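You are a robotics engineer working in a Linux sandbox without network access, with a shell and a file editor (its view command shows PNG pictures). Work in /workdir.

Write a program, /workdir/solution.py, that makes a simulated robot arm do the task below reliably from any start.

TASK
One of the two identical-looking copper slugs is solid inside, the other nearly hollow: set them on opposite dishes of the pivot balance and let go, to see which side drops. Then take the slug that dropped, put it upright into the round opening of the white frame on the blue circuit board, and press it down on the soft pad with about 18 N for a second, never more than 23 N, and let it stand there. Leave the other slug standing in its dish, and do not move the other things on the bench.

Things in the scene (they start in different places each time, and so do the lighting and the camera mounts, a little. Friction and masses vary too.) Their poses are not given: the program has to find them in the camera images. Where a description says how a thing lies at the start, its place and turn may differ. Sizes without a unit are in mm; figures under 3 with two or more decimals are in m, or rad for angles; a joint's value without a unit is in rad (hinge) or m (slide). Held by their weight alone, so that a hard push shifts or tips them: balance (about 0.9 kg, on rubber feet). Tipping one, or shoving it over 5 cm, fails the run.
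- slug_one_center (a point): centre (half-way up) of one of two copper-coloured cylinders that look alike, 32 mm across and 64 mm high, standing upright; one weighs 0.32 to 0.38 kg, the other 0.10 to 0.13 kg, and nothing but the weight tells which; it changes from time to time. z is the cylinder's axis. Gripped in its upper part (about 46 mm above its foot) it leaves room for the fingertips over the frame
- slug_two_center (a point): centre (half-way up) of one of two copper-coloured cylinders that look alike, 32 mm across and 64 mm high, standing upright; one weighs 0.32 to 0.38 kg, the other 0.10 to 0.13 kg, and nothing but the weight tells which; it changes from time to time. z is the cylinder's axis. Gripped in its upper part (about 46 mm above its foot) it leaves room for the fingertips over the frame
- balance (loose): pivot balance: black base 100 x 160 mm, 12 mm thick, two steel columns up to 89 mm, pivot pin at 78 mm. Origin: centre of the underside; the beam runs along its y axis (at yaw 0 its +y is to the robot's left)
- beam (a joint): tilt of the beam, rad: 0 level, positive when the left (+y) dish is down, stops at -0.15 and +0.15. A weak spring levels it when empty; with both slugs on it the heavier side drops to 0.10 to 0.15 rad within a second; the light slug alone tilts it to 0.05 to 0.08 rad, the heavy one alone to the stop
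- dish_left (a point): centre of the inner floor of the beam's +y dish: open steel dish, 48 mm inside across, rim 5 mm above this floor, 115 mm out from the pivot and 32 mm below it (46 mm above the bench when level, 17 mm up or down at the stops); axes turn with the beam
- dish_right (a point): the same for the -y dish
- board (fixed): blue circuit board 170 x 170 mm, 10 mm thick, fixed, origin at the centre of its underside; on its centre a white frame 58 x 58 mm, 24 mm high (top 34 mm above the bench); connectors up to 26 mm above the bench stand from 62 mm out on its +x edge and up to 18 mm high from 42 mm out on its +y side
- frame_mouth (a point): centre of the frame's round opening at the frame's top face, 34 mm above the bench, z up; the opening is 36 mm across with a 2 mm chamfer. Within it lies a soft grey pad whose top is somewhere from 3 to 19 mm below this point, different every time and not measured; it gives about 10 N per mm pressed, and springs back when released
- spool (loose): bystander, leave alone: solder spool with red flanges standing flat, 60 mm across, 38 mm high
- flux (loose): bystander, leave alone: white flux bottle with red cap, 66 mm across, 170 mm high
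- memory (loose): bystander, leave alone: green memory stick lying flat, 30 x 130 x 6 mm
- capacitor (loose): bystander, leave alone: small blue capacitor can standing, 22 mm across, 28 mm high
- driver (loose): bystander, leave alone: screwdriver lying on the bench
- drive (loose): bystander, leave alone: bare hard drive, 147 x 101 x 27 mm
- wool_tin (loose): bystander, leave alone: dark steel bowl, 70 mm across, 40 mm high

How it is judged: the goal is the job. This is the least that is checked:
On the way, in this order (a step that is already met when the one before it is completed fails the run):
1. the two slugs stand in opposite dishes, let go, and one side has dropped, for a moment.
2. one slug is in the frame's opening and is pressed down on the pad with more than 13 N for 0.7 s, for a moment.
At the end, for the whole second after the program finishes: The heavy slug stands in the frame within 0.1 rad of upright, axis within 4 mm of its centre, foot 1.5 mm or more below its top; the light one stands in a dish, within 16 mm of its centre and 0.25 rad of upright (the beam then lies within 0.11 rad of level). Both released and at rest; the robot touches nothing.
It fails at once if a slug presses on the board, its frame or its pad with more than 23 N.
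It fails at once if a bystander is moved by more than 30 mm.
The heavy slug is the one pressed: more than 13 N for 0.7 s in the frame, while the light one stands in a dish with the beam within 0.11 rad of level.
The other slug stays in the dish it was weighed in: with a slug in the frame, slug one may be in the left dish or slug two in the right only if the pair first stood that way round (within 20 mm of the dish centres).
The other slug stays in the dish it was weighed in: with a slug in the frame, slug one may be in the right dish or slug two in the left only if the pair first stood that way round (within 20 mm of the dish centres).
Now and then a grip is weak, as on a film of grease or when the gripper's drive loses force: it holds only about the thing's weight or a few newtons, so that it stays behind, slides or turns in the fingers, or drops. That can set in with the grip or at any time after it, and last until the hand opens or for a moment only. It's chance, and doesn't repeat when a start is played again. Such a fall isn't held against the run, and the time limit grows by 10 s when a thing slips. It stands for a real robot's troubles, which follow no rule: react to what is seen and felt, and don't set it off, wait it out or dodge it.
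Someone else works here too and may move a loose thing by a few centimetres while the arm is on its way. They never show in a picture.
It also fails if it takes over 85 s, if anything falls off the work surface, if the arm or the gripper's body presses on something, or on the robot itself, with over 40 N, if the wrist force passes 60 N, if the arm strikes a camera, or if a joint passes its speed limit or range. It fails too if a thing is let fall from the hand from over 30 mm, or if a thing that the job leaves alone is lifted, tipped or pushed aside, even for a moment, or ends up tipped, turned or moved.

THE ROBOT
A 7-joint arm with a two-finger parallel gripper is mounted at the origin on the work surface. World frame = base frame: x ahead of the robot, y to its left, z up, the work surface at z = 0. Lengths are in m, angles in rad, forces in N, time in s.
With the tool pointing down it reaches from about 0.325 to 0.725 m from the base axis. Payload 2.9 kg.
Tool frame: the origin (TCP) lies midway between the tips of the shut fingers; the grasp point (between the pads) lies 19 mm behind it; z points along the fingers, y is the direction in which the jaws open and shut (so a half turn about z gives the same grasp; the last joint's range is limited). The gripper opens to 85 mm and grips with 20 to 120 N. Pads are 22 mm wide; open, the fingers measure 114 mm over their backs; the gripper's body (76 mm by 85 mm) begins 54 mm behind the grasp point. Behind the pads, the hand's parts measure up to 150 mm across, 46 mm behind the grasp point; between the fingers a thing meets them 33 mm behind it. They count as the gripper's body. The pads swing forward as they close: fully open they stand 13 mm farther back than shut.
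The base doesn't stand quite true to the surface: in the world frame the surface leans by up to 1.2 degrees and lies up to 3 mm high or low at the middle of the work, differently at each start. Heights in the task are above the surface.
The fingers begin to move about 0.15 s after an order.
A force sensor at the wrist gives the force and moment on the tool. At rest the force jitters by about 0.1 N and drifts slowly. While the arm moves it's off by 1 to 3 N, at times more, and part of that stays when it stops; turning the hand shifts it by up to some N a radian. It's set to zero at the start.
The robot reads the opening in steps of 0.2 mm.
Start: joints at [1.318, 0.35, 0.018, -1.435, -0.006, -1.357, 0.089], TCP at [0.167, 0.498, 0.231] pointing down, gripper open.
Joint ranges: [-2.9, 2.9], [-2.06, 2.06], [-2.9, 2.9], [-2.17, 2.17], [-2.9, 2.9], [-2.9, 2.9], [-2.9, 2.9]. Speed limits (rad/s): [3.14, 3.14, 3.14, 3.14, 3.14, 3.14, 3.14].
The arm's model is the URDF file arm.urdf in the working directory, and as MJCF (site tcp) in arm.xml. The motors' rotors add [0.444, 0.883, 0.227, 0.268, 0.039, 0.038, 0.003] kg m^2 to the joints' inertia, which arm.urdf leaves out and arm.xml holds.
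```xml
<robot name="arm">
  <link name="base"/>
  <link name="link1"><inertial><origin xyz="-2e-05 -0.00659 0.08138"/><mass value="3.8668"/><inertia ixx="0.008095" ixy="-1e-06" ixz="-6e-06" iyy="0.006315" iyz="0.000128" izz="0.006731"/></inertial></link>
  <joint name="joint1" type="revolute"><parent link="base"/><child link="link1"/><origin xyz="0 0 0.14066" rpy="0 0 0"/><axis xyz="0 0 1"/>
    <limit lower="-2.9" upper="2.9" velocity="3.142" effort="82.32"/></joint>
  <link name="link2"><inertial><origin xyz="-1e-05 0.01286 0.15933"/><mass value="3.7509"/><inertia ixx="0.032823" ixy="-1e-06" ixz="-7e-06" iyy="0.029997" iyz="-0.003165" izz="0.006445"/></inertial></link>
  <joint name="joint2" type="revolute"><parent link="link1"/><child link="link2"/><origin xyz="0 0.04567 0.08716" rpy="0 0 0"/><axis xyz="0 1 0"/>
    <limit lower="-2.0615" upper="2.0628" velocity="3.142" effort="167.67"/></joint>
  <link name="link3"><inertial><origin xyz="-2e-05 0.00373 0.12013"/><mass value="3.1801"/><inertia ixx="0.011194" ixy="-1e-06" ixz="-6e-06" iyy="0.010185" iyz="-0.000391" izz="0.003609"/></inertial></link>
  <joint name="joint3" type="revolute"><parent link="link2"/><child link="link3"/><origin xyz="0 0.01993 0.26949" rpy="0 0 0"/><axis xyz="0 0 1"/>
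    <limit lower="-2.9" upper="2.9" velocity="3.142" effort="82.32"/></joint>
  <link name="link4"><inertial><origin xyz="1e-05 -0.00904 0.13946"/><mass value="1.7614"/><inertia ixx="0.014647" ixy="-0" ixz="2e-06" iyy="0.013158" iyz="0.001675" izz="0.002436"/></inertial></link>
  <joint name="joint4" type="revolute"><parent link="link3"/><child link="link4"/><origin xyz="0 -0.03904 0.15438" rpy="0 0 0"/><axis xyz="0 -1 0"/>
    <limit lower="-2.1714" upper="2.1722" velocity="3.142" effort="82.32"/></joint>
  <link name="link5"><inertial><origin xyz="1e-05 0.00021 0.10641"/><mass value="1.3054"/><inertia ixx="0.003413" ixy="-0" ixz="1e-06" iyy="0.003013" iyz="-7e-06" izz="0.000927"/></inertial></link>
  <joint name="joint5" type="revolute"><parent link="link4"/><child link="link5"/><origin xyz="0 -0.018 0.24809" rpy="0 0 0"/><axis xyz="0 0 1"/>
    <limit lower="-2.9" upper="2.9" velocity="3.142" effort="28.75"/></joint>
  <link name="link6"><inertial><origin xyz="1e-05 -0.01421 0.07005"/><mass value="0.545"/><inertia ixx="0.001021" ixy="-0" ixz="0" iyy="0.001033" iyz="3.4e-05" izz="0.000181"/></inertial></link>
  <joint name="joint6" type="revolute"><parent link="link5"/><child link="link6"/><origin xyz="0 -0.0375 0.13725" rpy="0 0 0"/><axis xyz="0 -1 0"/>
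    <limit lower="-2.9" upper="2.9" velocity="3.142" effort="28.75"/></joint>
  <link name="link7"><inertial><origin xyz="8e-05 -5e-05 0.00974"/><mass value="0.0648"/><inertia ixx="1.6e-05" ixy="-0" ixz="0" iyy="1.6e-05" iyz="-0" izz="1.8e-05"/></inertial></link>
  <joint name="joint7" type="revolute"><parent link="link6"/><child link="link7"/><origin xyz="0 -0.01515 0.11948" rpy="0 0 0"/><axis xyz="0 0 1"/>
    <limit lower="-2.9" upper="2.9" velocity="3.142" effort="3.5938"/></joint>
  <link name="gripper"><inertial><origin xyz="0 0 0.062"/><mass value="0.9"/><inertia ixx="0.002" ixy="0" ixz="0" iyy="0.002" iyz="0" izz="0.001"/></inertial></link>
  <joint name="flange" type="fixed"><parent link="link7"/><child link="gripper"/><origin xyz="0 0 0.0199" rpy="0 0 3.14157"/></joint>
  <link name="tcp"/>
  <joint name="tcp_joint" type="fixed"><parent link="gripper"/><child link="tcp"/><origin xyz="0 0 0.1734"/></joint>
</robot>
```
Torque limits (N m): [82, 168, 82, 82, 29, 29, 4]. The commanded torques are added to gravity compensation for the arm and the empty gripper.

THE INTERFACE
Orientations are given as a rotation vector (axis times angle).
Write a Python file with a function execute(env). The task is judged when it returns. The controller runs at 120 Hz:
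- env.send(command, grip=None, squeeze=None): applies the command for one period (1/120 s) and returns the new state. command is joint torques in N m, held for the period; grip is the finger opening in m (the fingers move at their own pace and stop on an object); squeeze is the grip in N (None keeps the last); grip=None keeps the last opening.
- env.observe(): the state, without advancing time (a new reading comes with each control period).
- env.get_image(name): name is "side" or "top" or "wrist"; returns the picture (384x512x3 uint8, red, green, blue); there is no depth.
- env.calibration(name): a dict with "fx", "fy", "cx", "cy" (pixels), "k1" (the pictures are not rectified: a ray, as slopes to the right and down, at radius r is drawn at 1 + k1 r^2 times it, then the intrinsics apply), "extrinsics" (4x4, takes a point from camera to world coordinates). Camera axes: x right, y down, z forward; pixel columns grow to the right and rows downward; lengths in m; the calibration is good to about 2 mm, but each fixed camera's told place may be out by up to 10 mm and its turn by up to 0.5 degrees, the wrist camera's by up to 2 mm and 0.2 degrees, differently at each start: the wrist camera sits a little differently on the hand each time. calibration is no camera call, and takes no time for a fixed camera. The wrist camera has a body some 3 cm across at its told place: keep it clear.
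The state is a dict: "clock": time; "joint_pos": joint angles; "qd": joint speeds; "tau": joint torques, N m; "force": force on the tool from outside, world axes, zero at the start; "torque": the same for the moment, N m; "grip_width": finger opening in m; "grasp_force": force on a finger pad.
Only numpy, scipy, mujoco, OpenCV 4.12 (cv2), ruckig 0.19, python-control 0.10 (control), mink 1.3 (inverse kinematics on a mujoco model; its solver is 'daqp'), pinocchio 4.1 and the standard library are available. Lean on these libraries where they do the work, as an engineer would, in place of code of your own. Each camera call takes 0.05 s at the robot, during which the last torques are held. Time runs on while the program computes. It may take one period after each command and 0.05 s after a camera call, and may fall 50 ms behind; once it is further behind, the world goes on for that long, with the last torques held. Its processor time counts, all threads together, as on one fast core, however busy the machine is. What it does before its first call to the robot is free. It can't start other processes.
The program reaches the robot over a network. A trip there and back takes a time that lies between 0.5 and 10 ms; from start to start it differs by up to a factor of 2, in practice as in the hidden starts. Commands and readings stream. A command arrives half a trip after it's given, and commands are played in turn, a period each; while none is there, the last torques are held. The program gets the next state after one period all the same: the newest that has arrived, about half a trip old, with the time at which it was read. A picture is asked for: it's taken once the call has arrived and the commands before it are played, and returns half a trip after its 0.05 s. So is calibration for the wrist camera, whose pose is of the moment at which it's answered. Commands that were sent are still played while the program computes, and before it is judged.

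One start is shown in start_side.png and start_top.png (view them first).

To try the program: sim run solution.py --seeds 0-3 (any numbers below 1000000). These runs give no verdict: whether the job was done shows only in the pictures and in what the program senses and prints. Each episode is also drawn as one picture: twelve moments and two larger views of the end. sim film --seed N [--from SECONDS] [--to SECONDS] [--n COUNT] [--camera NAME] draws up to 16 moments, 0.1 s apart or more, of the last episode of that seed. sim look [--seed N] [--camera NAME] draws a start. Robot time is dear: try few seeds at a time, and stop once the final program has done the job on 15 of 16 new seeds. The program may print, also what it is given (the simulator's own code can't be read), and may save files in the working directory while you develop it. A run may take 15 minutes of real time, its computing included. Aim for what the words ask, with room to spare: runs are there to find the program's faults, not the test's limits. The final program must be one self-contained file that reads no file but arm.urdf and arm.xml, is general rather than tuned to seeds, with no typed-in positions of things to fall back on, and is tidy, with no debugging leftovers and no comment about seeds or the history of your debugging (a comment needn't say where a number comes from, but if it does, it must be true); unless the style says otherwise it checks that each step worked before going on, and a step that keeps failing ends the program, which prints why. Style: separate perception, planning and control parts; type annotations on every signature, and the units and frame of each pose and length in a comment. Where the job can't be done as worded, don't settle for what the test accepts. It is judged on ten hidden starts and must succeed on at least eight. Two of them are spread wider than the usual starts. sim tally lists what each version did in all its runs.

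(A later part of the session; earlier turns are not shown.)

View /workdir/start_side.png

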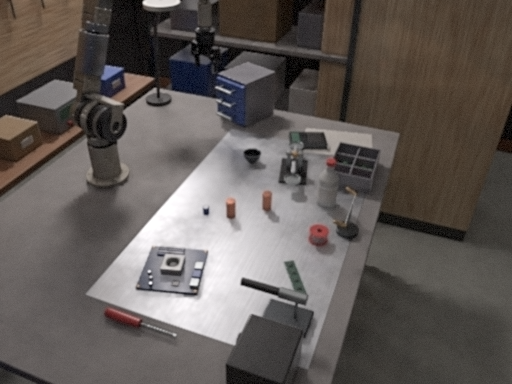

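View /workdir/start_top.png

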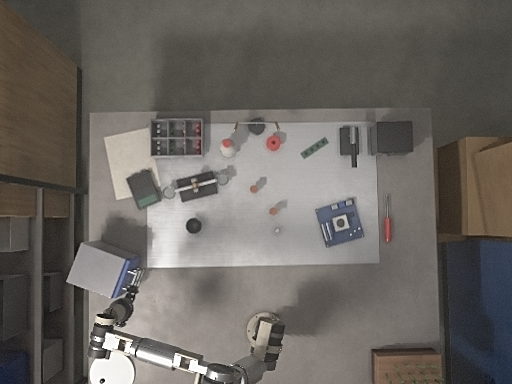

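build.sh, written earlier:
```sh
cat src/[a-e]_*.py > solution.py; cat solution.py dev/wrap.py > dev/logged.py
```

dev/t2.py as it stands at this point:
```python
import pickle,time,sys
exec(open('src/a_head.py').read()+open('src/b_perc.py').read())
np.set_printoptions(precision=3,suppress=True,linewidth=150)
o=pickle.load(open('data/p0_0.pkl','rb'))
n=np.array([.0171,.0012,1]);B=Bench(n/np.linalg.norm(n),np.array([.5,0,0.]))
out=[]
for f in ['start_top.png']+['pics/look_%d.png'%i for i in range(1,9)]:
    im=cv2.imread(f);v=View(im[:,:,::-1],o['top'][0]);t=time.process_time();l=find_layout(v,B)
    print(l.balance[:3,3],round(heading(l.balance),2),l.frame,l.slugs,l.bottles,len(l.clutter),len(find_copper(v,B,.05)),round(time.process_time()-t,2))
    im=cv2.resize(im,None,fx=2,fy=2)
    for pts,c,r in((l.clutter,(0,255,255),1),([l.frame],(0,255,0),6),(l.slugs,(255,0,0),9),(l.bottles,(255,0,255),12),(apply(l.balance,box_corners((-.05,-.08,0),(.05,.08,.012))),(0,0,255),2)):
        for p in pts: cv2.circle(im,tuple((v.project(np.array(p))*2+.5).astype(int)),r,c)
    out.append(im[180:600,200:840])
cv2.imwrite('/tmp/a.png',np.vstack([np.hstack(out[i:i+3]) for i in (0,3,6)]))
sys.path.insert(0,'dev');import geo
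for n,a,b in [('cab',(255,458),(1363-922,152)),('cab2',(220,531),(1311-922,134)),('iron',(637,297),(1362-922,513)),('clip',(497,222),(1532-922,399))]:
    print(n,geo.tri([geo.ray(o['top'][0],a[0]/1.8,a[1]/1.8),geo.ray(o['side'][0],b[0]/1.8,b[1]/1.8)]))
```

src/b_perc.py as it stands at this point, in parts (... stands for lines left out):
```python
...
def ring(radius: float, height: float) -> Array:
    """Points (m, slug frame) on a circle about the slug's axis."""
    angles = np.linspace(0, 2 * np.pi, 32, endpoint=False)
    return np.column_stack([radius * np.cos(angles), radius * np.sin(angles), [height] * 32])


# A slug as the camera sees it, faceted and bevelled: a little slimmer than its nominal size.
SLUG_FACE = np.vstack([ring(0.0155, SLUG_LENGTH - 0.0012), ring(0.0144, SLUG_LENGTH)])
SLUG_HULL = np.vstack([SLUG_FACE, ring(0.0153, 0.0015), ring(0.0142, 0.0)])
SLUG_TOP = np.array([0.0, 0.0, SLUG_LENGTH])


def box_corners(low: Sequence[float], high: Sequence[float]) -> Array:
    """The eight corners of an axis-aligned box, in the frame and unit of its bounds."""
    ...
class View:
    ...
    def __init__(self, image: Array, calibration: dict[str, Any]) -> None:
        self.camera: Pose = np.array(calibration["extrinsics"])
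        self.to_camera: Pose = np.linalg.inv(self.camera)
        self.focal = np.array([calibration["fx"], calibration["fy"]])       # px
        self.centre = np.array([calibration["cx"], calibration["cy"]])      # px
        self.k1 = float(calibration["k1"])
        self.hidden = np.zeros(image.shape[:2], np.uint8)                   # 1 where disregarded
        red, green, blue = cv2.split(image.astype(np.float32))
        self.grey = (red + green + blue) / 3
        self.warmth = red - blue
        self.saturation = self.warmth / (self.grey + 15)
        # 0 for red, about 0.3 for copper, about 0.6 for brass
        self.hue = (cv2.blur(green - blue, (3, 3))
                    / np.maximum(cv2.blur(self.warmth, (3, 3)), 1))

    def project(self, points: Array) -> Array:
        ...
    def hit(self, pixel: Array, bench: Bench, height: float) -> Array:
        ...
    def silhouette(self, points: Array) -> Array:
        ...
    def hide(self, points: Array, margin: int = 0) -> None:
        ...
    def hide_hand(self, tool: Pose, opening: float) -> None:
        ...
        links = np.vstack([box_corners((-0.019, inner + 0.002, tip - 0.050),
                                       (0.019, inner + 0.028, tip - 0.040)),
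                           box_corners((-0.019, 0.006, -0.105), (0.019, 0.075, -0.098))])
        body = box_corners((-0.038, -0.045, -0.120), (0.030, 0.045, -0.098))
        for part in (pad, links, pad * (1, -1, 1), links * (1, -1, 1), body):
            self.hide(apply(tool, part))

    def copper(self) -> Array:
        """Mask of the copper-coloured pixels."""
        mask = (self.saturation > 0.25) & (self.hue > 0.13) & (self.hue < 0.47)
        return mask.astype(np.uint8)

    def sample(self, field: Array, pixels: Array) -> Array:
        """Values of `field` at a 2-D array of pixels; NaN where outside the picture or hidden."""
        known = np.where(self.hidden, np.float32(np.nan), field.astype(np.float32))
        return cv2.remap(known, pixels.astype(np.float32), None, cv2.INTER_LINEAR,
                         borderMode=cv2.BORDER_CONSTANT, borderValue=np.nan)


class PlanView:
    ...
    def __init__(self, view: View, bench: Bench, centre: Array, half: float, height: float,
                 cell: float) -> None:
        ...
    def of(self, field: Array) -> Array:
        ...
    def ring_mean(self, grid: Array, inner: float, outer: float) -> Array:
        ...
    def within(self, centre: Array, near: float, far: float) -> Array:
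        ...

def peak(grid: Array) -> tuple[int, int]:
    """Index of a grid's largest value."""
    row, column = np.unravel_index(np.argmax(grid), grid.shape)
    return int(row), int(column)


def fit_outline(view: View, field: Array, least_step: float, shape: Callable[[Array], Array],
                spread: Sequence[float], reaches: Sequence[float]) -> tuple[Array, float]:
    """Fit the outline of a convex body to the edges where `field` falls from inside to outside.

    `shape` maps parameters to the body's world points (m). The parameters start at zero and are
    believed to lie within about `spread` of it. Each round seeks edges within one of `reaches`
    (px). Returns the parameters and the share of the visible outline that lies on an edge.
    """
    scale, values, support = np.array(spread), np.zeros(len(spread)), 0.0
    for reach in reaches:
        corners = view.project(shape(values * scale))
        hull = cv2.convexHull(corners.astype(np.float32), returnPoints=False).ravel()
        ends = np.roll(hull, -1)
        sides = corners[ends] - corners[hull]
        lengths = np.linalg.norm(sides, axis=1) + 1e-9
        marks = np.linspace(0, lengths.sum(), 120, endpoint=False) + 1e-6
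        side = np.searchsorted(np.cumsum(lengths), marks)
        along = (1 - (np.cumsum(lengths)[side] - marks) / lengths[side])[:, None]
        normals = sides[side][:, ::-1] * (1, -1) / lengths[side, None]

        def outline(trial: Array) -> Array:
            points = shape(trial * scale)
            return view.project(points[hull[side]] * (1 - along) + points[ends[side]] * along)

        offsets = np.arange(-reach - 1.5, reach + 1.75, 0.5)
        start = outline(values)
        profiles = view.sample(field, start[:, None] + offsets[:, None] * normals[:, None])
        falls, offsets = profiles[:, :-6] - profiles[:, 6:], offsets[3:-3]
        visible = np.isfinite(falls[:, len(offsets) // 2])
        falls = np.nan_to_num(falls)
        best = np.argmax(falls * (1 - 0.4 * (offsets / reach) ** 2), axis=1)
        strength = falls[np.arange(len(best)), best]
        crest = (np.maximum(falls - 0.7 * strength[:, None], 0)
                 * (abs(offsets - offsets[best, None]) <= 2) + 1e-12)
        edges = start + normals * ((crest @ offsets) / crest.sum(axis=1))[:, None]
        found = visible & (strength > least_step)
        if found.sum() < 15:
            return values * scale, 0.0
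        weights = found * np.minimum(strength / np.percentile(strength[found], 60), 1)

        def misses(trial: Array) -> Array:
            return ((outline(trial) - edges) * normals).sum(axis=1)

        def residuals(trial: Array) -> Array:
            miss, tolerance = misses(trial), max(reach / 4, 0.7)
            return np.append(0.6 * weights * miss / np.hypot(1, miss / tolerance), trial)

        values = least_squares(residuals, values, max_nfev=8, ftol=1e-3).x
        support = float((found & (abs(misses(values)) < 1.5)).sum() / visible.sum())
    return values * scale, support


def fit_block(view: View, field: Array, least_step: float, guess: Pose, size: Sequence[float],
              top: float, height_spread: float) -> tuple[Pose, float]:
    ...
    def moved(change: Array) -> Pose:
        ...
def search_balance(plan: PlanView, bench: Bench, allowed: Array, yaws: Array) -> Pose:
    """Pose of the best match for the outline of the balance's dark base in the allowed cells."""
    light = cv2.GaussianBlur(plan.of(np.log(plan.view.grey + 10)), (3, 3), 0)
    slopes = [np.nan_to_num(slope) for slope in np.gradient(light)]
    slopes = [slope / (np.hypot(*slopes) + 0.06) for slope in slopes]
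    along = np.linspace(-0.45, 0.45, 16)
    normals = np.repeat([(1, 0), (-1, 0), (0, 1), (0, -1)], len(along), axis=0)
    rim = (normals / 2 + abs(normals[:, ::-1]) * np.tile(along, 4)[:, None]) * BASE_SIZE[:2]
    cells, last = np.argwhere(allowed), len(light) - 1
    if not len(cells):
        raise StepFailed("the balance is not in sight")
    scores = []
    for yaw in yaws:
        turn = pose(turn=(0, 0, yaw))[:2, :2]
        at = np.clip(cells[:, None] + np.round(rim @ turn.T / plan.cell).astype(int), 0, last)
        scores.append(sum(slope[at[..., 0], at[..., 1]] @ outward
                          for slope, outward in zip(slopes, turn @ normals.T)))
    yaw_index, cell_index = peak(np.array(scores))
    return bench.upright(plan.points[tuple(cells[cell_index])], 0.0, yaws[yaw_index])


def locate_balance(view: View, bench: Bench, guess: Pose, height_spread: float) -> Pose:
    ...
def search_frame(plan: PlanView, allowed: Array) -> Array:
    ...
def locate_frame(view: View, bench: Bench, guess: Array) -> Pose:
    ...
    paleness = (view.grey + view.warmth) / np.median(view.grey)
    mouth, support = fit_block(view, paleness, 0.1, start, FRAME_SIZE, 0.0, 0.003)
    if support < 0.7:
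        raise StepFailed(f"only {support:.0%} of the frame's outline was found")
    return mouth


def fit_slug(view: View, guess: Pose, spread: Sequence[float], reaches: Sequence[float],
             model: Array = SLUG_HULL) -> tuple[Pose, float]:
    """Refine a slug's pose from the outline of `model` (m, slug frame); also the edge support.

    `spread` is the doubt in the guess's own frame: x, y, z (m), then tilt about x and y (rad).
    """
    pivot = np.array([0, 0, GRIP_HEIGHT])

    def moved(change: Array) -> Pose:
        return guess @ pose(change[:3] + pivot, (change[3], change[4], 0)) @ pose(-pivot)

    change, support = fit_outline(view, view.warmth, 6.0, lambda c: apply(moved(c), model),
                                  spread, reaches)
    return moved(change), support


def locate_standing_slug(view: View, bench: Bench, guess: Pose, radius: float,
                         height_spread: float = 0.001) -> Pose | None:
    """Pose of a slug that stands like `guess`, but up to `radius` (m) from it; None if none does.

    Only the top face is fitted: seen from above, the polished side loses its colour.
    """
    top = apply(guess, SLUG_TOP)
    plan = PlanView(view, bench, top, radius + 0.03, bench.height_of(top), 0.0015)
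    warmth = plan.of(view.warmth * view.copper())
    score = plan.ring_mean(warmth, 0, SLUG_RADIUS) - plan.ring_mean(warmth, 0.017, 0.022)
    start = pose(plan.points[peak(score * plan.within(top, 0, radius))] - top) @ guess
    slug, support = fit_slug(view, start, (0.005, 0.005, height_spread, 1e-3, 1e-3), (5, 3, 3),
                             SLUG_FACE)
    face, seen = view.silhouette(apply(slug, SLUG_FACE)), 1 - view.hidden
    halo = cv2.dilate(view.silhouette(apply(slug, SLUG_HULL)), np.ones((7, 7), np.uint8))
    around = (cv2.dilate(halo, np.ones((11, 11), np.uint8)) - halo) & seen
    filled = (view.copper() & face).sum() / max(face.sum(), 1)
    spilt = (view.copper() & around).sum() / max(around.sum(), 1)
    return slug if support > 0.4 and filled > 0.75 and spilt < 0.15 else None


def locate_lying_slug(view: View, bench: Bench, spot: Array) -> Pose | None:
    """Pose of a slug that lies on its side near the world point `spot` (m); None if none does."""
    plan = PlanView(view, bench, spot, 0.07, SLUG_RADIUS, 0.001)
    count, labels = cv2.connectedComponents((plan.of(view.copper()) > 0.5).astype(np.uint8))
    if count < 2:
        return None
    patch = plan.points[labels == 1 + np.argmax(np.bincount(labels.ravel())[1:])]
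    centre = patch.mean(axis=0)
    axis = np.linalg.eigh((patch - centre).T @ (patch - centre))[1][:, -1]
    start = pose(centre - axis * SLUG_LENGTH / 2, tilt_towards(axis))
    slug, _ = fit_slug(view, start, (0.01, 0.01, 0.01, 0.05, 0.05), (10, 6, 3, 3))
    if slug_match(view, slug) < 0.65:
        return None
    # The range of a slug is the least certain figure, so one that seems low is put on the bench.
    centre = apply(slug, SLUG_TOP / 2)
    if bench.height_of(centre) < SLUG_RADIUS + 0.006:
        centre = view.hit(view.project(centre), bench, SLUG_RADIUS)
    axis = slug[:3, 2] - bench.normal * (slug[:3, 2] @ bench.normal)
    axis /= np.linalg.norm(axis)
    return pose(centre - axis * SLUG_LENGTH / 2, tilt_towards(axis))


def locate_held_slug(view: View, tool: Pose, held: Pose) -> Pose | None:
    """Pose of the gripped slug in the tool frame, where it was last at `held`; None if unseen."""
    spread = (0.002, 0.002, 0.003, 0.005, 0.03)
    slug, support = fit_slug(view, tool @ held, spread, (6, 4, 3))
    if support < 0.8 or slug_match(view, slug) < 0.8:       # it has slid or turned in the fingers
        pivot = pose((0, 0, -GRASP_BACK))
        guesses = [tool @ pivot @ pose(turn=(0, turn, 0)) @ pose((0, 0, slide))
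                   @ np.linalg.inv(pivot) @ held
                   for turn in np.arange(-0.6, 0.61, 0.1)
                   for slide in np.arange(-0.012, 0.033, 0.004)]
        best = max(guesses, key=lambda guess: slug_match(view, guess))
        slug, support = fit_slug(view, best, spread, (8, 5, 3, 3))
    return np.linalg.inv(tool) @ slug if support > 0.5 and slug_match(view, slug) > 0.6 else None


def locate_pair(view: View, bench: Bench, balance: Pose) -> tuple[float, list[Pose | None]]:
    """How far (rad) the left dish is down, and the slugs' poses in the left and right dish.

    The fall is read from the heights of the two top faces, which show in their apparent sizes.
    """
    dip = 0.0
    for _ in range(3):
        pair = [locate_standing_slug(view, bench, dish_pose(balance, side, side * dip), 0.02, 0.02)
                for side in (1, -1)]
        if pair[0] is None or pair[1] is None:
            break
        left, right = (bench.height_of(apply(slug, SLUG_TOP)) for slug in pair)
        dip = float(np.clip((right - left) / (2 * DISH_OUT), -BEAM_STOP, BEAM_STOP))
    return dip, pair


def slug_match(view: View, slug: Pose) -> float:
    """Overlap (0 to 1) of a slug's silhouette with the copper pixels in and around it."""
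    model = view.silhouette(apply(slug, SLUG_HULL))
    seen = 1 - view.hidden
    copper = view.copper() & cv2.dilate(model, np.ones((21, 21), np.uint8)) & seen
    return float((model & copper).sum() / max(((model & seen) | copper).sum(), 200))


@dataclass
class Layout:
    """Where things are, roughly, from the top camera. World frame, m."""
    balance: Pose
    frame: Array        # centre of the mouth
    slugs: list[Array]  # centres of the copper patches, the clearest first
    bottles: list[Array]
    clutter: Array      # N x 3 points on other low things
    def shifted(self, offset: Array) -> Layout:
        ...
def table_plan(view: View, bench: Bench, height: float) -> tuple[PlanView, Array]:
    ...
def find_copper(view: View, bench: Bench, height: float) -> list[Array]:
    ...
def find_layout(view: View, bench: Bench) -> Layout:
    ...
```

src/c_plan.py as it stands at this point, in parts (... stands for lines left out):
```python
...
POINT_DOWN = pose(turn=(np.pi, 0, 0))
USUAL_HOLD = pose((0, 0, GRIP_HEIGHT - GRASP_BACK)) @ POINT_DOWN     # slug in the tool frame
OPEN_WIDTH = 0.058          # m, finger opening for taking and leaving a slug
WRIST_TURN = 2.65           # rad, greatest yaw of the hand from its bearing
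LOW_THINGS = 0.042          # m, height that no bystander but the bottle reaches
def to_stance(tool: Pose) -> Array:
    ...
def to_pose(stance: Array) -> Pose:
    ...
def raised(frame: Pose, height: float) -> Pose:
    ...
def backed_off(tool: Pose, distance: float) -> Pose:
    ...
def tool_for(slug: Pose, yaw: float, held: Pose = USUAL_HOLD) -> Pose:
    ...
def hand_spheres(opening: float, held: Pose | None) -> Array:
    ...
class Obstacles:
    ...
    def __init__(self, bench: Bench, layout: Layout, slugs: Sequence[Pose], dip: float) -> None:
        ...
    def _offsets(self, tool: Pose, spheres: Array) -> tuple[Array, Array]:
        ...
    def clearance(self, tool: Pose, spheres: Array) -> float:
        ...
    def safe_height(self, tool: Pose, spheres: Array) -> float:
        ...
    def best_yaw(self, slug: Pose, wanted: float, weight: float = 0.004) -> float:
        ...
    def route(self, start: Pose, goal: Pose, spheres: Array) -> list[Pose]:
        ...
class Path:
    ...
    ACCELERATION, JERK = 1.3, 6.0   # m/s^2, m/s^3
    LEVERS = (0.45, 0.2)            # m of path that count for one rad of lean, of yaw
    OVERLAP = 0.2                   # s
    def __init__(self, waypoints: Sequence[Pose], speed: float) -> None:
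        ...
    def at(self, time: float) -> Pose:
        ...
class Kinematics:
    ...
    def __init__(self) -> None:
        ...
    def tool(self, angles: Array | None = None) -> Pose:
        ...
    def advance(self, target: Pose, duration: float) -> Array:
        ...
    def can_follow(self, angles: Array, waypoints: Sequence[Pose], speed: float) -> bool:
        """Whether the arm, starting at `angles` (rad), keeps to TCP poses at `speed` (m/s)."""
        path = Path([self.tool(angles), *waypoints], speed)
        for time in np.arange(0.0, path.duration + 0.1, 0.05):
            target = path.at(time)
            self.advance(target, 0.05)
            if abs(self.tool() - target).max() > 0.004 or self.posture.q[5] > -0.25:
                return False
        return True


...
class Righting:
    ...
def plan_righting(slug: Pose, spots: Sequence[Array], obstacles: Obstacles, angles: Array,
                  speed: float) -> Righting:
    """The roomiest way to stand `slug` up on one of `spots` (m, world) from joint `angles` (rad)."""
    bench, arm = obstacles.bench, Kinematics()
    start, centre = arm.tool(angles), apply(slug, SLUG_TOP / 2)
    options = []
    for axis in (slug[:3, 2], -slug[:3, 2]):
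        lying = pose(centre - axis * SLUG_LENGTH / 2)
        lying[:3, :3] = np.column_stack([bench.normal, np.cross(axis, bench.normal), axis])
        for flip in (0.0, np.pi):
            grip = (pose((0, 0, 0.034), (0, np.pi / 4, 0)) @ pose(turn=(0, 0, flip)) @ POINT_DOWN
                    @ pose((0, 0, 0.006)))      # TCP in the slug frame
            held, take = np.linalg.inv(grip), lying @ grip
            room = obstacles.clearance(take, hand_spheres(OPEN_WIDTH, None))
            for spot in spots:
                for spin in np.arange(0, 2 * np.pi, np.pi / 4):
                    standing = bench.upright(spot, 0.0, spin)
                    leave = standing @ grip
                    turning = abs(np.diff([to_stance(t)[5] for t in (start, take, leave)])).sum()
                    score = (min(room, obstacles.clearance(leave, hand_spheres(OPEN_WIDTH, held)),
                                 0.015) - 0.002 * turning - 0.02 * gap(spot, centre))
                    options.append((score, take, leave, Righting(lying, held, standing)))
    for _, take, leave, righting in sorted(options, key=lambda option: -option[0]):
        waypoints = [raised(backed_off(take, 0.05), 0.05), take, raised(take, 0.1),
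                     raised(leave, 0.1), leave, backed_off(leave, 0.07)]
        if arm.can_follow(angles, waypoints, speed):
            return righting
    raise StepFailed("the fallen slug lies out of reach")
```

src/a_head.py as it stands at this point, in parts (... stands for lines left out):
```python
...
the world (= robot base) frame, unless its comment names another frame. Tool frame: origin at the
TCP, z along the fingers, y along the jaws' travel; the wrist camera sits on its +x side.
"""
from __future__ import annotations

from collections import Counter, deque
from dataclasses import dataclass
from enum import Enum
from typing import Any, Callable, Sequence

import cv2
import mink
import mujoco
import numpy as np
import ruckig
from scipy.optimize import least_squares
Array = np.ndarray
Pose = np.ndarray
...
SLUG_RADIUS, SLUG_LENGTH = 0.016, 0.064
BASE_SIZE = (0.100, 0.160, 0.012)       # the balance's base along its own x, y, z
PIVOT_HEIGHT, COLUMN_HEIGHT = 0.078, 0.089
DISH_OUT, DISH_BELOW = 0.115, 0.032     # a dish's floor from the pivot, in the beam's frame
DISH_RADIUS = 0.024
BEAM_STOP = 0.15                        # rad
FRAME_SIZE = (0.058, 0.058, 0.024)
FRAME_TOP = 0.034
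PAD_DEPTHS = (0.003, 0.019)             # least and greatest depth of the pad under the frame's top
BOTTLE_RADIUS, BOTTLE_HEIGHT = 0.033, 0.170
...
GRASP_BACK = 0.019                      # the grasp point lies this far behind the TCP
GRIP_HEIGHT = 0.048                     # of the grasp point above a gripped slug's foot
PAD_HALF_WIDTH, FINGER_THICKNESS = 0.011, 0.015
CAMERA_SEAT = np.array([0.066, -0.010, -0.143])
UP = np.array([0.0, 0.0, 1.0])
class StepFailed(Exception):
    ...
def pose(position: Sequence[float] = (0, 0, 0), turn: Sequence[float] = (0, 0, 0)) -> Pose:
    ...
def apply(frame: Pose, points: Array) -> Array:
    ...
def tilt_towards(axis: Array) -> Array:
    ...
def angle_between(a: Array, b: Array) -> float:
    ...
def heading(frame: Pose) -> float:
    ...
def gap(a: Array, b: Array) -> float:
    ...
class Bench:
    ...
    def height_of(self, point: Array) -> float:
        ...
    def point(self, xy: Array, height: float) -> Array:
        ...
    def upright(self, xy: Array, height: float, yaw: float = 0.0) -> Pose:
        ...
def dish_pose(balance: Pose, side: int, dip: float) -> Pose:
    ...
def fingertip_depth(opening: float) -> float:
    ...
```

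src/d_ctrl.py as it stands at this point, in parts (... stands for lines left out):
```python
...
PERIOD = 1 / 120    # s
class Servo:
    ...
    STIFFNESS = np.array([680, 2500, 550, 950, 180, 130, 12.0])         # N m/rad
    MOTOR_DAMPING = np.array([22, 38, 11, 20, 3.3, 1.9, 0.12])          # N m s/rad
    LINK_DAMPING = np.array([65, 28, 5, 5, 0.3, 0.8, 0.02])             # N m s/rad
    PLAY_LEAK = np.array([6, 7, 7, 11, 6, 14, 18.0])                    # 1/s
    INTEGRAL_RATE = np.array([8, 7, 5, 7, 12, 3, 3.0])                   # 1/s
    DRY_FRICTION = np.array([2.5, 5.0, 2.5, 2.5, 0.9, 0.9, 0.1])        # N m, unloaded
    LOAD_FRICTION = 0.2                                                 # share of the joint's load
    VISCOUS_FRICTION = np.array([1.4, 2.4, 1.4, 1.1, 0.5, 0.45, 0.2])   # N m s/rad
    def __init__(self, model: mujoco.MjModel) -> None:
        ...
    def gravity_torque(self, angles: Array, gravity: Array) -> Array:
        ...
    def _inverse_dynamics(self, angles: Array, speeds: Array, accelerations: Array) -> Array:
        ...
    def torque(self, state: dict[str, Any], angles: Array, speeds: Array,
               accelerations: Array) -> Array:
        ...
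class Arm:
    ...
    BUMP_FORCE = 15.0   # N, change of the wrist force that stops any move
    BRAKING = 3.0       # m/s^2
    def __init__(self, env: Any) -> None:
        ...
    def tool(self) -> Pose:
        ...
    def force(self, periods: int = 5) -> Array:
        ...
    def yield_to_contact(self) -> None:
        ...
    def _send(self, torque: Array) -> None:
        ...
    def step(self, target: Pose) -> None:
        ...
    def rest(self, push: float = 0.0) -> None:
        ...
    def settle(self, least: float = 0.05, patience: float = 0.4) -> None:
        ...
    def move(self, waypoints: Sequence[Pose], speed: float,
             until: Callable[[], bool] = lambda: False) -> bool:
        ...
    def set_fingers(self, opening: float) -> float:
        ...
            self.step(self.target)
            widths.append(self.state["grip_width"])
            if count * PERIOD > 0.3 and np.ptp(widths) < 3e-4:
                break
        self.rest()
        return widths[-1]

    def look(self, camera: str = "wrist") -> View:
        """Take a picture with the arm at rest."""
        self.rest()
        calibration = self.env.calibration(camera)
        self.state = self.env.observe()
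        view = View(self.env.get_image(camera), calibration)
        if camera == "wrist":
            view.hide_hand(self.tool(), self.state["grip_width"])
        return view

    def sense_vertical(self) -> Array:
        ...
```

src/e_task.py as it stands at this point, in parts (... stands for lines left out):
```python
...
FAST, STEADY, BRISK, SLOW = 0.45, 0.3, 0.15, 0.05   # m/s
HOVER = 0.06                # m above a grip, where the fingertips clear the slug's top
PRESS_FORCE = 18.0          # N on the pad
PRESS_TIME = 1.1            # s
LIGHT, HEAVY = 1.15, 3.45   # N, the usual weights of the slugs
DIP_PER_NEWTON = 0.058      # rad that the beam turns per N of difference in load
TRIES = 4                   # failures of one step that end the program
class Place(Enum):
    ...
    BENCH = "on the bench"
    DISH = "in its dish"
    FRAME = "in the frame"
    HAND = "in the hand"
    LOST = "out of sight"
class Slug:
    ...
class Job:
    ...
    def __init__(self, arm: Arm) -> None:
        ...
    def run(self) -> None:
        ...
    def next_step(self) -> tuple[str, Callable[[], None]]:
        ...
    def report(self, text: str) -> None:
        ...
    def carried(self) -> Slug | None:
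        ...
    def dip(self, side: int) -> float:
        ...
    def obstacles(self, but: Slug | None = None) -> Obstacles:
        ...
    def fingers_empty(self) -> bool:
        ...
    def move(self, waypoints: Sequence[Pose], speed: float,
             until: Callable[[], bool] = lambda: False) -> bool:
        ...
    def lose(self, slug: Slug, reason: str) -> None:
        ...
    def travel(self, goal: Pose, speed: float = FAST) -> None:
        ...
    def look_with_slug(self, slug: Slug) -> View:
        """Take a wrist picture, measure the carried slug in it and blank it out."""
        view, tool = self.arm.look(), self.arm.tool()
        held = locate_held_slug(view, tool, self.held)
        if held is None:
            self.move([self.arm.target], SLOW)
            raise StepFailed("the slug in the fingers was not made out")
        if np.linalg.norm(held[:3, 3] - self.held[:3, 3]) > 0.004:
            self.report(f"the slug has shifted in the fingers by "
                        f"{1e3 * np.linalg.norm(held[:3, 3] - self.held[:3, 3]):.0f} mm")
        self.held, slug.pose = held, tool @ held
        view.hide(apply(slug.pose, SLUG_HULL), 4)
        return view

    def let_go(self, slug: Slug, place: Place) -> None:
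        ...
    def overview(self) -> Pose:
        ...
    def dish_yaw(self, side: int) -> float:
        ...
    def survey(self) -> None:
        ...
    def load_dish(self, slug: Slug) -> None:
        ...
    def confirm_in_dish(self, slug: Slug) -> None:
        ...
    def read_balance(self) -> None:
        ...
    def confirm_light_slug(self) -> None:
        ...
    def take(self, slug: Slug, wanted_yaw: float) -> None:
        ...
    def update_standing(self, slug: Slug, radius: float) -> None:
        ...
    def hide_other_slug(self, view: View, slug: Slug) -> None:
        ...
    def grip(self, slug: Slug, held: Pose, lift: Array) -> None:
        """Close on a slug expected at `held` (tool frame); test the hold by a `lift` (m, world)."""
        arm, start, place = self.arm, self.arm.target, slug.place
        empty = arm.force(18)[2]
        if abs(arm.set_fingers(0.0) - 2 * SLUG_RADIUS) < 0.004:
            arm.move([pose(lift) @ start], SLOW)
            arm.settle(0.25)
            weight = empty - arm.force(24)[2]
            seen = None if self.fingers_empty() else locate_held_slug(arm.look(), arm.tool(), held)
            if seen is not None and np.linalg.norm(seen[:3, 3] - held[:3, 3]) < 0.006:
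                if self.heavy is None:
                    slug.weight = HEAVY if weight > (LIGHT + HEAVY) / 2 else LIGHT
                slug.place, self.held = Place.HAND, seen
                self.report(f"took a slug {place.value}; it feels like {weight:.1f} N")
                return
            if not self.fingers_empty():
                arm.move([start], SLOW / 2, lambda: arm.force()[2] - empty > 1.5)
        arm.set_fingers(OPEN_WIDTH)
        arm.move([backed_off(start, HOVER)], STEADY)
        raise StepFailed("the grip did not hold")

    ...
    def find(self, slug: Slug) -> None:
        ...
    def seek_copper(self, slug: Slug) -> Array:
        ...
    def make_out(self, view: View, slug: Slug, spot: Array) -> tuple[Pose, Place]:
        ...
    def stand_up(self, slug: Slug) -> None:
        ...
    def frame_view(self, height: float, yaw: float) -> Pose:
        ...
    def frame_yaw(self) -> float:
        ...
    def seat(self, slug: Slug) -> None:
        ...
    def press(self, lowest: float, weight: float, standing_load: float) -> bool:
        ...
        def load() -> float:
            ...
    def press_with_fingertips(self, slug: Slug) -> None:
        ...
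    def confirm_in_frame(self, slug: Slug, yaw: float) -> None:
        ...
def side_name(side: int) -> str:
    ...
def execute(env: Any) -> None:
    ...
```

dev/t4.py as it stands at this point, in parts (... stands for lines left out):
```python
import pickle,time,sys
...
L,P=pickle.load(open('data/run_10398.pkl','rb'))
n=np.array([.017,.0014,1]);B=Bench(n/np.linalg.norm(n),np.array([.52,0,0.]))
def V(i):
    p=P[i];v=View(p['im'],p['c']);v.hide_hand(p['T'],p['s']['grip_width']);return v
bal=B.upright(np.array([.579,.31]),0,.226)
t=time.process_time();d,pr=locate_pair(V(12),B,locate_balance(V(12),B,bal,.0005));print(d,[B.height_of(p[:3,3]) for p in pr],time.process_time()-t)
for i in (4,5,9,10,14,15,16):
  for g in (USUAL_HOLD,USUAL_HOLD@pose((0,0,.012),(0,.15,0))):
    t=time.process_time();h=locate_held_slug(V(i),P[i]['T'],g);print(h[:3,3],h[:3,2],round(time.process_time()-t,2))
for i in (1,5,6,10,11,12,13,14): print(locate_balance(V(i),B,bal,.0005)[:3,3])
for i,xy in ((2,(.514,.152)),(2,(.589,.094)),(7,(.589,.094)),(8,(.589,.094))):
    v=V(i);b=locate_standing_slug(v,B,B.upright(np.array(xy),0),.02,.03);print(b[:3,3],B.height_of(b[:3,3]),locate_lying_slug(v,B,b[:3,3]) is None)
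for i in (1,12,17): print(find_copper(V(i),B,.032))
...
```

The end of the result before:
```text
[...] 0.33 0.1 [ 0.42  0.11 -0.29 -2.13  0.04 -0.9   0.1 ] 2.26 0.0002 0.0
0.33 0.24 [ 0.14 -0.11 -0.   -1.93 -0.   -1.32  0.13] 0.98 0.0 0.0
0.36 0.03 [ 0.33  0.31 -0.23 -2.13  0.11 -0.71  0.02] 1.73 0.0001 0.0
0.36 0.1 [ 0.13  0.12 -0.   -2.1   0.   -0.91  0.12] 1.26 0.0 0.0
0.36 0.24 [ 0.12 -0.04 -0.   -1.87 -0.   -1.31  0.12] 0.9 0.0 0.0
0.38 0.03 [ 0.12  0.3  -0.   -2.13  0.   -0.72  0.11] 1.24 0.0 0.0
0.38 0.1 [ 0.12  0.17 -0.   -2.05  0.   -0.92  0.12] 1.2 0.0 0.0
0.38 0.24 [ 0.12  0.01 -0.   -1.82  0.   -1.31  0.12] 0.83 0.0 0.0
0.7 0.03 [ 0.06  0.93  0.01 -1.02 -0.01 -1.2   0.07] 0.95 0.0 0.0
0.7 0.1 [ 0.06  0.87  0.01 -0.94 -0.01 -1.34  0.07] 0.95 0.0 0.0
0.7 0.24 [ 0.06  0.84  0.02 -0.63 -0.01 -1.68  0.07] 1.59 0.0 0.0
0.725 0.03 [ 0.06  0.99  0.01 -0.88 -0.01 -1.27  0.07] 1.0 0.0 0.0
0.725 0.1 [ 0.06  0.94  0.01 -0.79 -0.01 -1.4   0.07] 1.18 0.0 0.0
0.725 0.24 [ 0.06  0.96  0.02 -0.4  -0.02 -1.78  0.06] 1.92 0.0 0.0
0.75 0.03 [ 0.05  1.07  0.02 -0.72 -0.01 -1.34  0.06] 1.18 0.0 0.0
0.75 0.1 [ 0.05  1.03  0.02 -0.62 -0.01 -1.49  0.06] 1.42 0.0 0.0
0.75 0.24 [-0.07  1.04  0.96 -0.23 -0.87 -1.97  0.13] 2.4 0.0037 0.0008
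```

```bash
cd /workdir; python - <<'E'
s=open('src/b_perc.py').read()
s=s.replace("ring(0.0155, SLUG_LENGTH - 0.0012), ring(0.0144, SLUG_LENGTH)","ring(0.0157, SLUG_LENGTH - 0.001), ring(0.0147, SLUG_LENGTH)")
s=s.replace('''    slopes = [np.nan_to_num(slope) for slope in np.gradient(light)]
    slopes = [slope / (np.hypot(*slopes) + 0.06) for slope in slopes]
''','''    slopes = np.stack(np.gradient(light), axis=-1)
    slopes /= np.linalg.norm(slopes, axis=-1, keepdims=True) + 0.05
''')
s=s.replace('''        scores.append(sum(slope[at[..., 0], at[..., 1]] @ outward
                          for slope, outward in zip(slopes, turn @ normals.T)))
''','''        rises = np.einsum("csk,sk->cs", slopes[at[..., 0], at[..., 1]], normals @ turn.T)
        scores.append(np.nansum(rises - 0.3, axis=1))   # outline in view without an edge costs
''')
a=s.index('def locate_held_slug');b=s.index('def locate_pair')
s=s[:a]+'''def locate_held_slug(view: View, tool: Pose, held: Pose) -> Pose | None:
    """Pose of the gripped slug in the tool frame, where it was last at `held`; None if unseen.

    The camera looks in between the pads, so the view must not have the hand blanked out.
    """
    pads = pose((0, 0, -GRASP_BACK))
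    guesses = [tool @ pads @ pose(turn=(0, turn, 0)) @ pose((0, 0, slide))
               @ np.linalg.inv(pads) @ held
               for turn in np.arange(-0.6, 0.61, 0.15) for slide in np.arange(-0.012, 0.031, 0.006)]
    slug, support = fit_slug(view, tool @ held, (0.0015, 0.002, 0.004, 0.005, 0.02), (5, 3, 3))
    shift = np.linalg.norm(slug[:3, 3] - (tool @ held)[:3, 3])
    if support < 0.7 or shift > 0.003 or slug_match(view, slug) < 0.8:  # slid or turned
        best = max(guesses, key=lambda guess: slug_match(view, guess))
        slug, support = fit_slug(view, best, (0.001, 0.002, 0.01, 0.005, 0.1), (10, 6, 3, 3))
    return np.linalg.inv(tool) @ slug if support > 0.4 and slug_match(view, slug) > 0.6 else None


'''+s[b:]
s=s.replace('''        self.hue = (cv2.blur(green - blue, (3, 3))
                    / np.maximum(cv2.blur(self.warmth, (3, 3)), 1))
''','''        self.hue = cv2.blur(green - blue, (3, 3)) / np.maximum(cv2.blur(self.warmth, (3, 3)), 1)
        self.copper = ((self.saturation > 0.25) & (self.hue > 0.13)
                       & (self.hue < 0.47)).astype(np.uint8)
''')
a=s.index('    def copper(self)');b=s.index('    def sample(')
s=s[:a]+s[b:]
s=s.replace('.copper()','.copper')
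open('src/b_perc.py','w').write(s)
s=open('src/c_plan.py').read()
s=s.replace(" or self.posture.q[5] > -0.25","")
s=s.replace('''        for flip in (0.0, np.pi):
            grip = (pose((0, 0, 0.034), (0, np.pi / 4, 0))''','''        for flip, lean in product((0.0, np.pi), (np.pi / 4, np.pi / 6)):
            grip = (pose((0, 0, 0.034), (0, np.pi / 2 - lean, 0))''')
s=s.replace('''            for spot in spots:
                for spin in np.arange(0, 2 * np.pi, np.pi / 4):
                    standing = bench.upright(spot, 0.0, spin)
                    leave = standing @ grip
                    turning = abs(np.diff([to_stance(t)[5] for t in (start, take, leave)])).sum()
                    score = (min(room, obstacles.clearance(leave, hand_spheres(OPEN_WIDTH, held)),
                                 0.015) - 0.002 * turning - 0.02 * gap(spot, centre))
                    options.append((score, take, leave, Righting(lying, held, standing)))
''','''            approach = [raised(take, 0.06), take, raised(take, 0.1)]
            if not arm.can_follow(angles, approach, speed):
                continue
            spheres, lifted = hand_spheres(OPEN_WIDTH, held), arm.posture.q
            room = min(obstacles.clearance(take, hand_spheres(OPEN_WIDTH, None)), 0.015)
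            for spot, spin in product(spots, np.arange(0, 2 * np.pi, np.pi / 4)):
                standing = bench.upright(spot, 0.0, spin)
                leave = standing @ grip
                turning = abs(np.diff([to_stance(t)[5] for t in (start, take, leave)])).sum()
                score = (room + min(obstacles.clearance(leave, spheres), 0.015) + 0.02 * lean
                         - 0.002 * turning - 0.02 * gap(spot, centre))
                options.append((score, lifted, leave, Righting(lying, held, standing)))
''').replace('''            room = obstacles.clearance(take, hand_spheres(OPEN_WIDTH, None))
            approach''','''            approach''')
s=s.replace('''    for _, take, leave, righting in sorted(options, key=lambda option: -option[0]):
        waypoints = [raised(backed_off(take, 0.05), 0.05), take, raised(take, 0.1),
                     raised(leave, 0.1), leave, backed_off(leave, 0.07)]
        if arm.can_follow(angles, waypoints, speed):
''','''    for _, lifted, leave, righting in sorted(options, key=lambda option: -option[0]):
        if arm.can_follow(lifted, [raised(leave, 0.08), leave, backed_off(leave, 0.06)], speed):
''')
open('src/c_plan.py','w').write(s)
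s=open('src/a_head.py').read()
s=s.replace("from enum import Enum\n","from enum import Enum\nfrom itertools import product\n")
open('src/a_head.py','w').write(s)
s=open('src/d_ctrl.py').read()
s=s.replace('''    def look(self, camera: str = "wrist") -> View:
        """Take a picture with the arm at rest."""''','''    def look(self, camera: str = "wrist", hide_hand: bool = True) -> View:
        """Take a picture with the arm at rest."""''').replace('if camera == "wrist":','if camera == "wrist" and hide_hand:')
open('src/d_ctrl.py','w').write(s)
s=open('src/e_task.py').read()
s=s.replace("view, tool = self.arm.look(), self.arm.tool()","view, tool = self.arm.look(hide_hand=False), self.arm.tool()")
s=s.replace("        view.hide(apply(slug.pose, SLUG_HULL), 4)\n","        view.hide_hand(tool, self.arm.state[\"grip_width\"])\n        view.hide(apply(slug.pose, SLUG_HULL), 4)\n")
s=s.replace("seen = None if self.fingers_empty() else locate_held_slug(arm.look(), arm.tool(), held)","view = arm.look(hide_hand=False)\n            seen = None if self.fingers_empty() else locate_held_slug(view, arm.tool(), held)")
open('src/e_task.py','w').write(s)
E
sed -i 's/h=locate_held_slug(V(i)/h=locate_held_slug(View(P[i]["im"],P[i]["c"])/; s/(USUAL_HOLD,USUAL_HOLD@pose((0,0,.012),(0,.15,0)))/(USUAL_HOLD,USUAL_HOLD@pose((0,0,.012)))/; /^for r in (.3,/,$d' dev/t4.py
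cat >> dev/t4.py <<'E'
bad=0
for i in (1,5,6,10,11,12,13,14):
    v=V(i)
    if i in(5,10,14): v.hide(apply(P[i]['T']@USUAL_HOLD,SLUG_HULL),4)
    r=[gap(locate_balance(v,B,bal@pose((*rng.uniform(-.04,.04,2),0),(0,0,rng.uniform(-.2,.2))),.0005)[:3,3],bal[:3,3]) for k in range(8)];print(i,np.array(r))
E
sh build.sh; python dev/t4.py; python dev/t2.py | cut -c1-30
```

```text
0.14783187763156175 [0.029457626475578223, 0.06345898482761061] 0.31814234399999997
[-0.0002 -0.0011  0.0284] [-0.0062  0.0007 -1.    ] 0.04
[-0.0002 -0.0011  0.0282] [-0.0049  0.0008 -1.    ] 0.12
[-0.0002 -0.0011  0.0287] [-0.0062  0.0009 -1.    ] 0.04
[-0.0001 -0.0011  0.0286] [-0.0057  0.0009 -1.    ] 0.12
[ 0.0001 -0.0013  0.0279] [-0.0083  0.0008 -1.    ] 0.04
[ 0.0001 -0.0013  0.0279] [-0.0095  0.0008 -1.    ] 0.11
[-0.0001 -0.0012  0.028 ] [-0.0081  0.0005 -1.    ] 0.04
[-0.     -0.0012  0.028 ] [-0.0085  0.0005 -1.    ] 0.12
[ 0.0003 -0.001   0.0283] [-0.0139  0.     -0.9999] 0.04
[ 0.0003 -0.001   0.0287] [-0.0197 -0.     -0.9998] 0.11
[-0.0106 -0.0017  0.0218] [ 0.2491 -0.0002 -0.9685] 0.12
[-0.0106 -0.0017  0.0218] [ 0.2491 -0.0002 -0.9685] 0.13
[-0.0118 -0.0017  0.0209] [ 0.2763 -0.0002 -0.9611] 0.13
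[-0.0118 -0.0017  0.0209] [ 0.2764 -0.0002 -0.9611] 0.13
[ 0.5774  0.3108 -0.0016]
[ 0.5807  0.3118 -0.0015]
[ 0.5812  0.3118 -0.0016]
[ 0.5789  0.3085 -0.0015]
[ 0.5787  0.3085 -0.0015]
[ 0.5774  0.3107 -0.0016]
[ 0.5803  0.3123 -0.0015]
[ 0.581   0.3116 -0.0016]
[ 0.5139  0.1534 -0.0016] -0.0015316340363352031 True
[ 0.5913  0.0971 -0.0017] -0.00037240814851507466 True
[0.5886 0.0946 0.0013] 0.00257764988632977 False
[0.5887 0.0943 0.0008] 0.002142610005926414 True
[array([0.59  , 0.092 , 0.0307]), array([0.51 , 0.148, 0.032])]
[array([0.546, 0.436, 0.031]), array([0.602 , 0.16  , 0.0304])]
[array([ 0.57  , -0.344 ,  0.0316])]
0.6 0.43 [ 0.5746 -0.1798] 0.31
0.37 2.57 [0.3505 0.1064] 0.26
0.59 1.51 [0.506 0.172] 0.35
0.72 -0.29 [0.582 0.116] 0.19
0.69 2.86 [0.582 0.116] 0.17
0.43 1.35 [0.401  0.1461] 0.33
0.47 0.22 [ 0.4696 -0.0638] 0.28
0.41 1.9 [0.4034 0.0559] 0.34
0.59 3.31 [ 0.5845 -0.1051] 0.31
0.73 1.89 [0.582 0.116] 0.28
0.62 0.6 [ 0.6124 -0.1065] 0.3
0.63 1.0 [ 0.634 -0.014] 0.34
0.54 2.56 [0.5061 0.2012] 0.31
0.5 0.98 [0.4958 0.0142] 0.33
0.59 1.46 [ 0.5706 -0.1326] 0.32
0.7 2.31 [0.582 0.116] 0.22
0.39 2.16 [0.3725 0.1218] 0.24
0.45 -0.18 [0.4214 0.1606] 0.28
0.49 1.85 [ 0.4424 -0.2054] 0.34
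0.66 0.51 [0.582 0.116] 0.25
0.51 0.67 [ 0.4768 -0.1913] 0.34
0.58 2.38 [ 0.5593 -0.1556] 0.38
0.44 0.71 [0.395  0.1842] 0.31
0.4 2.82 [0.3984 0.0368] 0.27
1 [0.0018 0.0018 0.0018 0.0018 0.0018 0.0018 0.0018 0.0018]
5 [0.0024 0.0025 0.0025 0.0025 0.0025 0.0025 0.0025 0.0024]
6 [0.0029 0.0028 0.0029 0.0029 0.0029 0.0029 0.0028 0.0029]
10 [0.0015 0.0015 0.0036 0.0015 0.0015 0.0015 0.0015 0.0015]
11 [0.0037 0.0015 0.0015 0.0015 0.0037 0.0015 0.0015 0.0015]
12 [0.0017 0.0017 0.0017 0.0017 0.0017 0.0017 0.0017 0.0017]
13 [0.0027 0.0027 0.0027 0.0027 0.0027 0.0027 0.0027 0.0027]
14 [0.0026 0.0025 0.0025 0.0025 0.0026 0.0025 0.0025 0.0025]
[ 0.602  0.3   -0.002] 0.2 [ 0
[ 0.57   0.328 -0.002] 0.2 [ 0
[ 0.598  0.196 -0.002] -0.2 [ 
[ 0.562  0.224 -0.001] -0.0 [ 
[ 0.59   0.24  -0.002] -0.2 [ 
[ 0.65   0.144 -0.003] -0.1 [ 
[ 0.642  0.148 -0.003] -0.1 [ 
[ 0.666  0.104 -0.003] -0.2 [ 
[ 0.506  0.2   -0.   ] 0.1 [ 0
cab [0.34  0.489 0.217]
cab2 [0.185 0.565 0.215]
iron [ 0.673 -0.367  0.071]
clip [ 0.85  -0.048  0.07 ]
```

```bash
cd /workdir; python - <<'E'
s=open('src/b_perc.py').read()
a=s.index('        corners = view.project(shape(values * scale))');b=s.index('        offsets = np.arange(-reach')
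s=s[:a]+'''        mix, normals = trace_outline(view.project(shape(values * scale)))

        def outline(trial: Array) -> Array:
            return view.project(mix @ shape(trial * scale))

'''+s[b:]
s=s.replace('''def fit_outline(''','''def trace_outline(corners: Array, count: int = 120) -> tuple[Array, Array]:
    """Even marks on the convex hull of pixels: their weights on `corners`, and outward normals."""
    hull = cv2.convexHull(corners.astype(np.float32), returnPoints=False).ravel()
    ends = np.roll(hull, -1)
    sides = corners[ends] - corners[hull]
    lengths = np.linalg.norm(sides, axis=1) + 1e-9
    marks = np.linspace(0, lengths.sum(), count, endpoint=False) + 1e-6
    side = np.searchsorted(np.cumsum(lengths), marks)
    left = (np.cumsum(lengths)[side] - marks) / lengths[side]
    mix = np.zeros((count, len(corners)))
    mix[np.arange(count), hull[side]], mix[np.arange(count), ends[side]] = left, 1 - left
    return mix, sides[side][:, ::-1] * (1, -1) / lengths[side, None]


def fit_outline(''',1)
a=s.index('    pads = pose((0, 0, -GRASP_BACK))');b=s.index('def locate_pair')
s=s[:a]+'''    slug, support = fit_slug(view, tool @ held, (0.0015, 0.002, 0.004, 0.005, 0.02), (5, 3, 3))
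    if support < 0.7 or np.linalg.norm(slug[:3, 3] - (tool @ held)[:3, 3]) > 0.003:
        pads = pose((0, 0, -GRASP_BACK))        # it may have slid along, or turned about, the pads
        guesses = [tool @ pads @ pose(turn=(0, turn, 0)) @ pose((0, 0, slide))
                   @ np.linalg.inv(pads) @ held
                   for turn, slide in product(np.arange(-0.6, 0.61, 0.075),
                                              np.arange(-0.012, 0.031, 0.003))]
        probes = []
        for guess in guesses:
            corners = view.project(apply(guess, SLUG_HULL))
            mix, normals = trace_outline(corners, 40)
            probes.append([mix @ corners - 4 * normals, mix @ corners + 4 * normals])
        inside, outside = (view.sample(view.warmth, np.array(probes)[:, i]) for i in (0, 1))
        best = guesses[np.argmax(np.nansum(np.tanh((inside - outside) / 30), axis=1))]
        slug, support = fit_slug(view, best, (0.001, 0.002, 0.01, 0.005, 0.1), (8, 5, 3, 3))
    seen = support > 0.5 and copper_share(view, view.silhouette(apply(slug, SLUG_FACE))) > 0.6
    return np.linalg.inv(tool) @ slug if seen else None


'''+s[b:]
a=s.index('    face, seen = view.silhouette');b=s.index('def locate_lying_slug')
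s=s[:a]+'''    halo = cv2.dilate(view.silhouette(apply(slug, SLUG_HULL)), np.ones((7, 7), np.uint8))
    around = (cv2.dilate(halo, np.ones((11, 11), np.uint8)) - halo) & (1 - view.hidden)
    filled = copper_share(view, view.silhouette(apply(slug, SLUG_FACE))) > 0.75
    return slug if support > 0.4 and filled and copper_share(view, around) < 0.15 else None


'''+s[b:]
a=s.index('def slug_match');b=s.index('@dataclass\nclass Layout')
m=s[a:b];s=s[:a]+s[b:]
s=s.replace('def fit_slug(','''def copper_share(view: View, mask: Array) -> float:
    """Share of the pixels in `mask` that are copper-coloured."""
    return float((view.copper & mask).sum() / max(mask.sum(), 1))


'''+m+'def fit_slug(',1)
open('src/b_perc.py','w').write(s)
E
sh build.sh; python dev/t4.py | head -15; sim run dev/logged.py --seeds 2-5
```

```text
0.14783310718239187 [0.029455961500311656, 0.06345760244147322] 0.3165918240000001
[-0.0002 -0.0011  0.0284] [-0.0062  0.0007 -1.    ] 0.03
[-0.0002 -0.0011  0.0282] [-0.0051  0.0008 -1.    ] 0.16
[-0.0002 -0.0011  0.0287] [-0.0062  0.0009 -1.    ] 0.03
[-0.0001 -0.0011  0.0286] [-0.0059  0.0009 -1.    ] 0.16
[ 0.0001 -0.0013  0.0279] [-0.0083  0.0008 -1.    ] 0.03
[ 0.0001 -0.0013  0.0279] [-0.0094  0.0008 -1.    ] 0.14
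[-0.0001 -0.0012  0.028 ] [-0.0081  0.0005 -1.    ] 0.03
[-0.     -0.0012  0.028 ] [-0.0086  0.0005 -1.    ] 0.16
[ 0.0003 -0.001   0.0283] [-0.0139  0.     -0.9999] 0.03
[ 0.0003 -0.001   0.0287] [-0.0198 -0.0001 -0.9998] 0.15
[ 0.0005 -0.0012  0.0279] [-0.017   0.0003 -0.9999] 0.15
[ 0.0005 -0.0012  0.0279] [-0.017   0.0003 -0.9999] 0.16
[ 0.0004 -0.0012  0.0281] [-0.0188 -0.0001 -0.9998] 0.15
[ 0.0004 -0.0012  0.0281] [-0.0188 -0.0001 -0.9998] 0.16
seed 2: ran (48.36 s, 0.99 s of it while the program computed)
  peaks (forces smoothed over 0.04 s; joint_speed as a share of its limit): {'wrist_N': 14.71, 'joint_speed': 0.75}; upsets: ['balance was moved 19 mm at 4.6 s']
  printed:
      8.3 s  took a slug on the bench; it feels like 3.7 N
     16.2 s  a slug stands in the left dish
     21.4 s  took a slug on the bench; it feels like 1.1 N
     27.0 s  a slug stands in the right dish
     28.9 s  the left side has dropped, by 0.14 rad
     33.6 s  took a slug in its dish; it feels like 3.6 N
     42.8 s  pressed with 17.2 to 17.6 N for 1.1 s
     44.8 s  the slug stands in the frame, 0.2 mm off centre, about 21 mm deep
     46.9 s  the light slug stands in its dish; done
    log 72306
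seed 3: ran (30.45 s, 1.01 s of it while the program computed)
  peaks (forces smoothed over 0.04 s; joint_speed as a share of its limit): {'wrist_N': 7.24, 'joint_speed': 0.74}; upsets: ['balance was moved 25 mm at 2.2 s']
  printed:
      7.9 s  took a slug on the bench; it feels like 3.9 N
     13.7 s  a slug stands in the left dish
     18.8 s  took a slug on the bench; it feels like 1.4 N
     25.1 s  a slug stands in the right dish
     27.0 s  could not read the balance: neither side has dropped
     27.9 s  could not read the balance: neither side has dropped
     28.4 s  could not read the balance: neither side has dropped
     28.8 s  could not read the balance: neither side has dropped
    Gave up: failed 4 times to read the balance: neither side has dropped
    log 95109
seed 4: ran (47.13 s, 1.08 s of it while the program computed)
  peaks (forces smoothed over 0.04 s; joint_speed as a share of its limit): {'wrist_N': 15.35, 'joint_speed': 0.77}
  printed:
      7.9 s  took a slug on the bench; it feels like 4.1 N
     14.6 s  a slug stands in the left dish
     19.8 s  took a slug on the bench; it feels like 0.9 N
     24.4 s  a slug stands in the right dish
     26.4 s  the left side has dropped, by 0.15 rad
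     31.1 s  took a slug in its dish; it feels like 3.8 N
     40.8 s  pressed with 17.8 to 18.3 N for 1.1 s
     43.1 s  the slug stands in the frame, 0.8 mm off centre, about 19 mm deep
     45.6 s  the light slug stands in its dish; done
    log 7661
seed 5: ran (45.89 s, 1.14 s of it while the program computed)
  peaks (forces smoothed over 0.04 s; joint_speed as a share of its limit): {'wrist_N': 15.51, 'joint_speed': 0.77}
  printed:
      8.3 s  took a slug on the bench; it feels like 3.4 N
     15.1 s  a slug stands in the left dish
     20.0 s  took a slug on the bench; it feels like 1.1 N
     24.6 s  a slug stands in the right dish
     26.6 s  the left side has dropped, by 0.15 rad
     31.4 s  took a slug in its dish; it feels like 3.7 N
     40.1 s  pressed with 17.6 to 18.4 N for 1.1 s
     42.1 s  the slug stands in the frame, 1.8 mm off centre, about 17 mm deep
     44.4 s  the light slug stands in its dish; done
    log 27257
seed 2 drawn, picture: /workdir/pics/film_7_2.png
seed 3 drawn, picture: /workdir/pics/film_7_3.png
seed 4 drawn, picture: /workdir/pics/film_7_4.png
seed 5 drawn, picture: /workdir/pics/film_7_5.png
4 run
```

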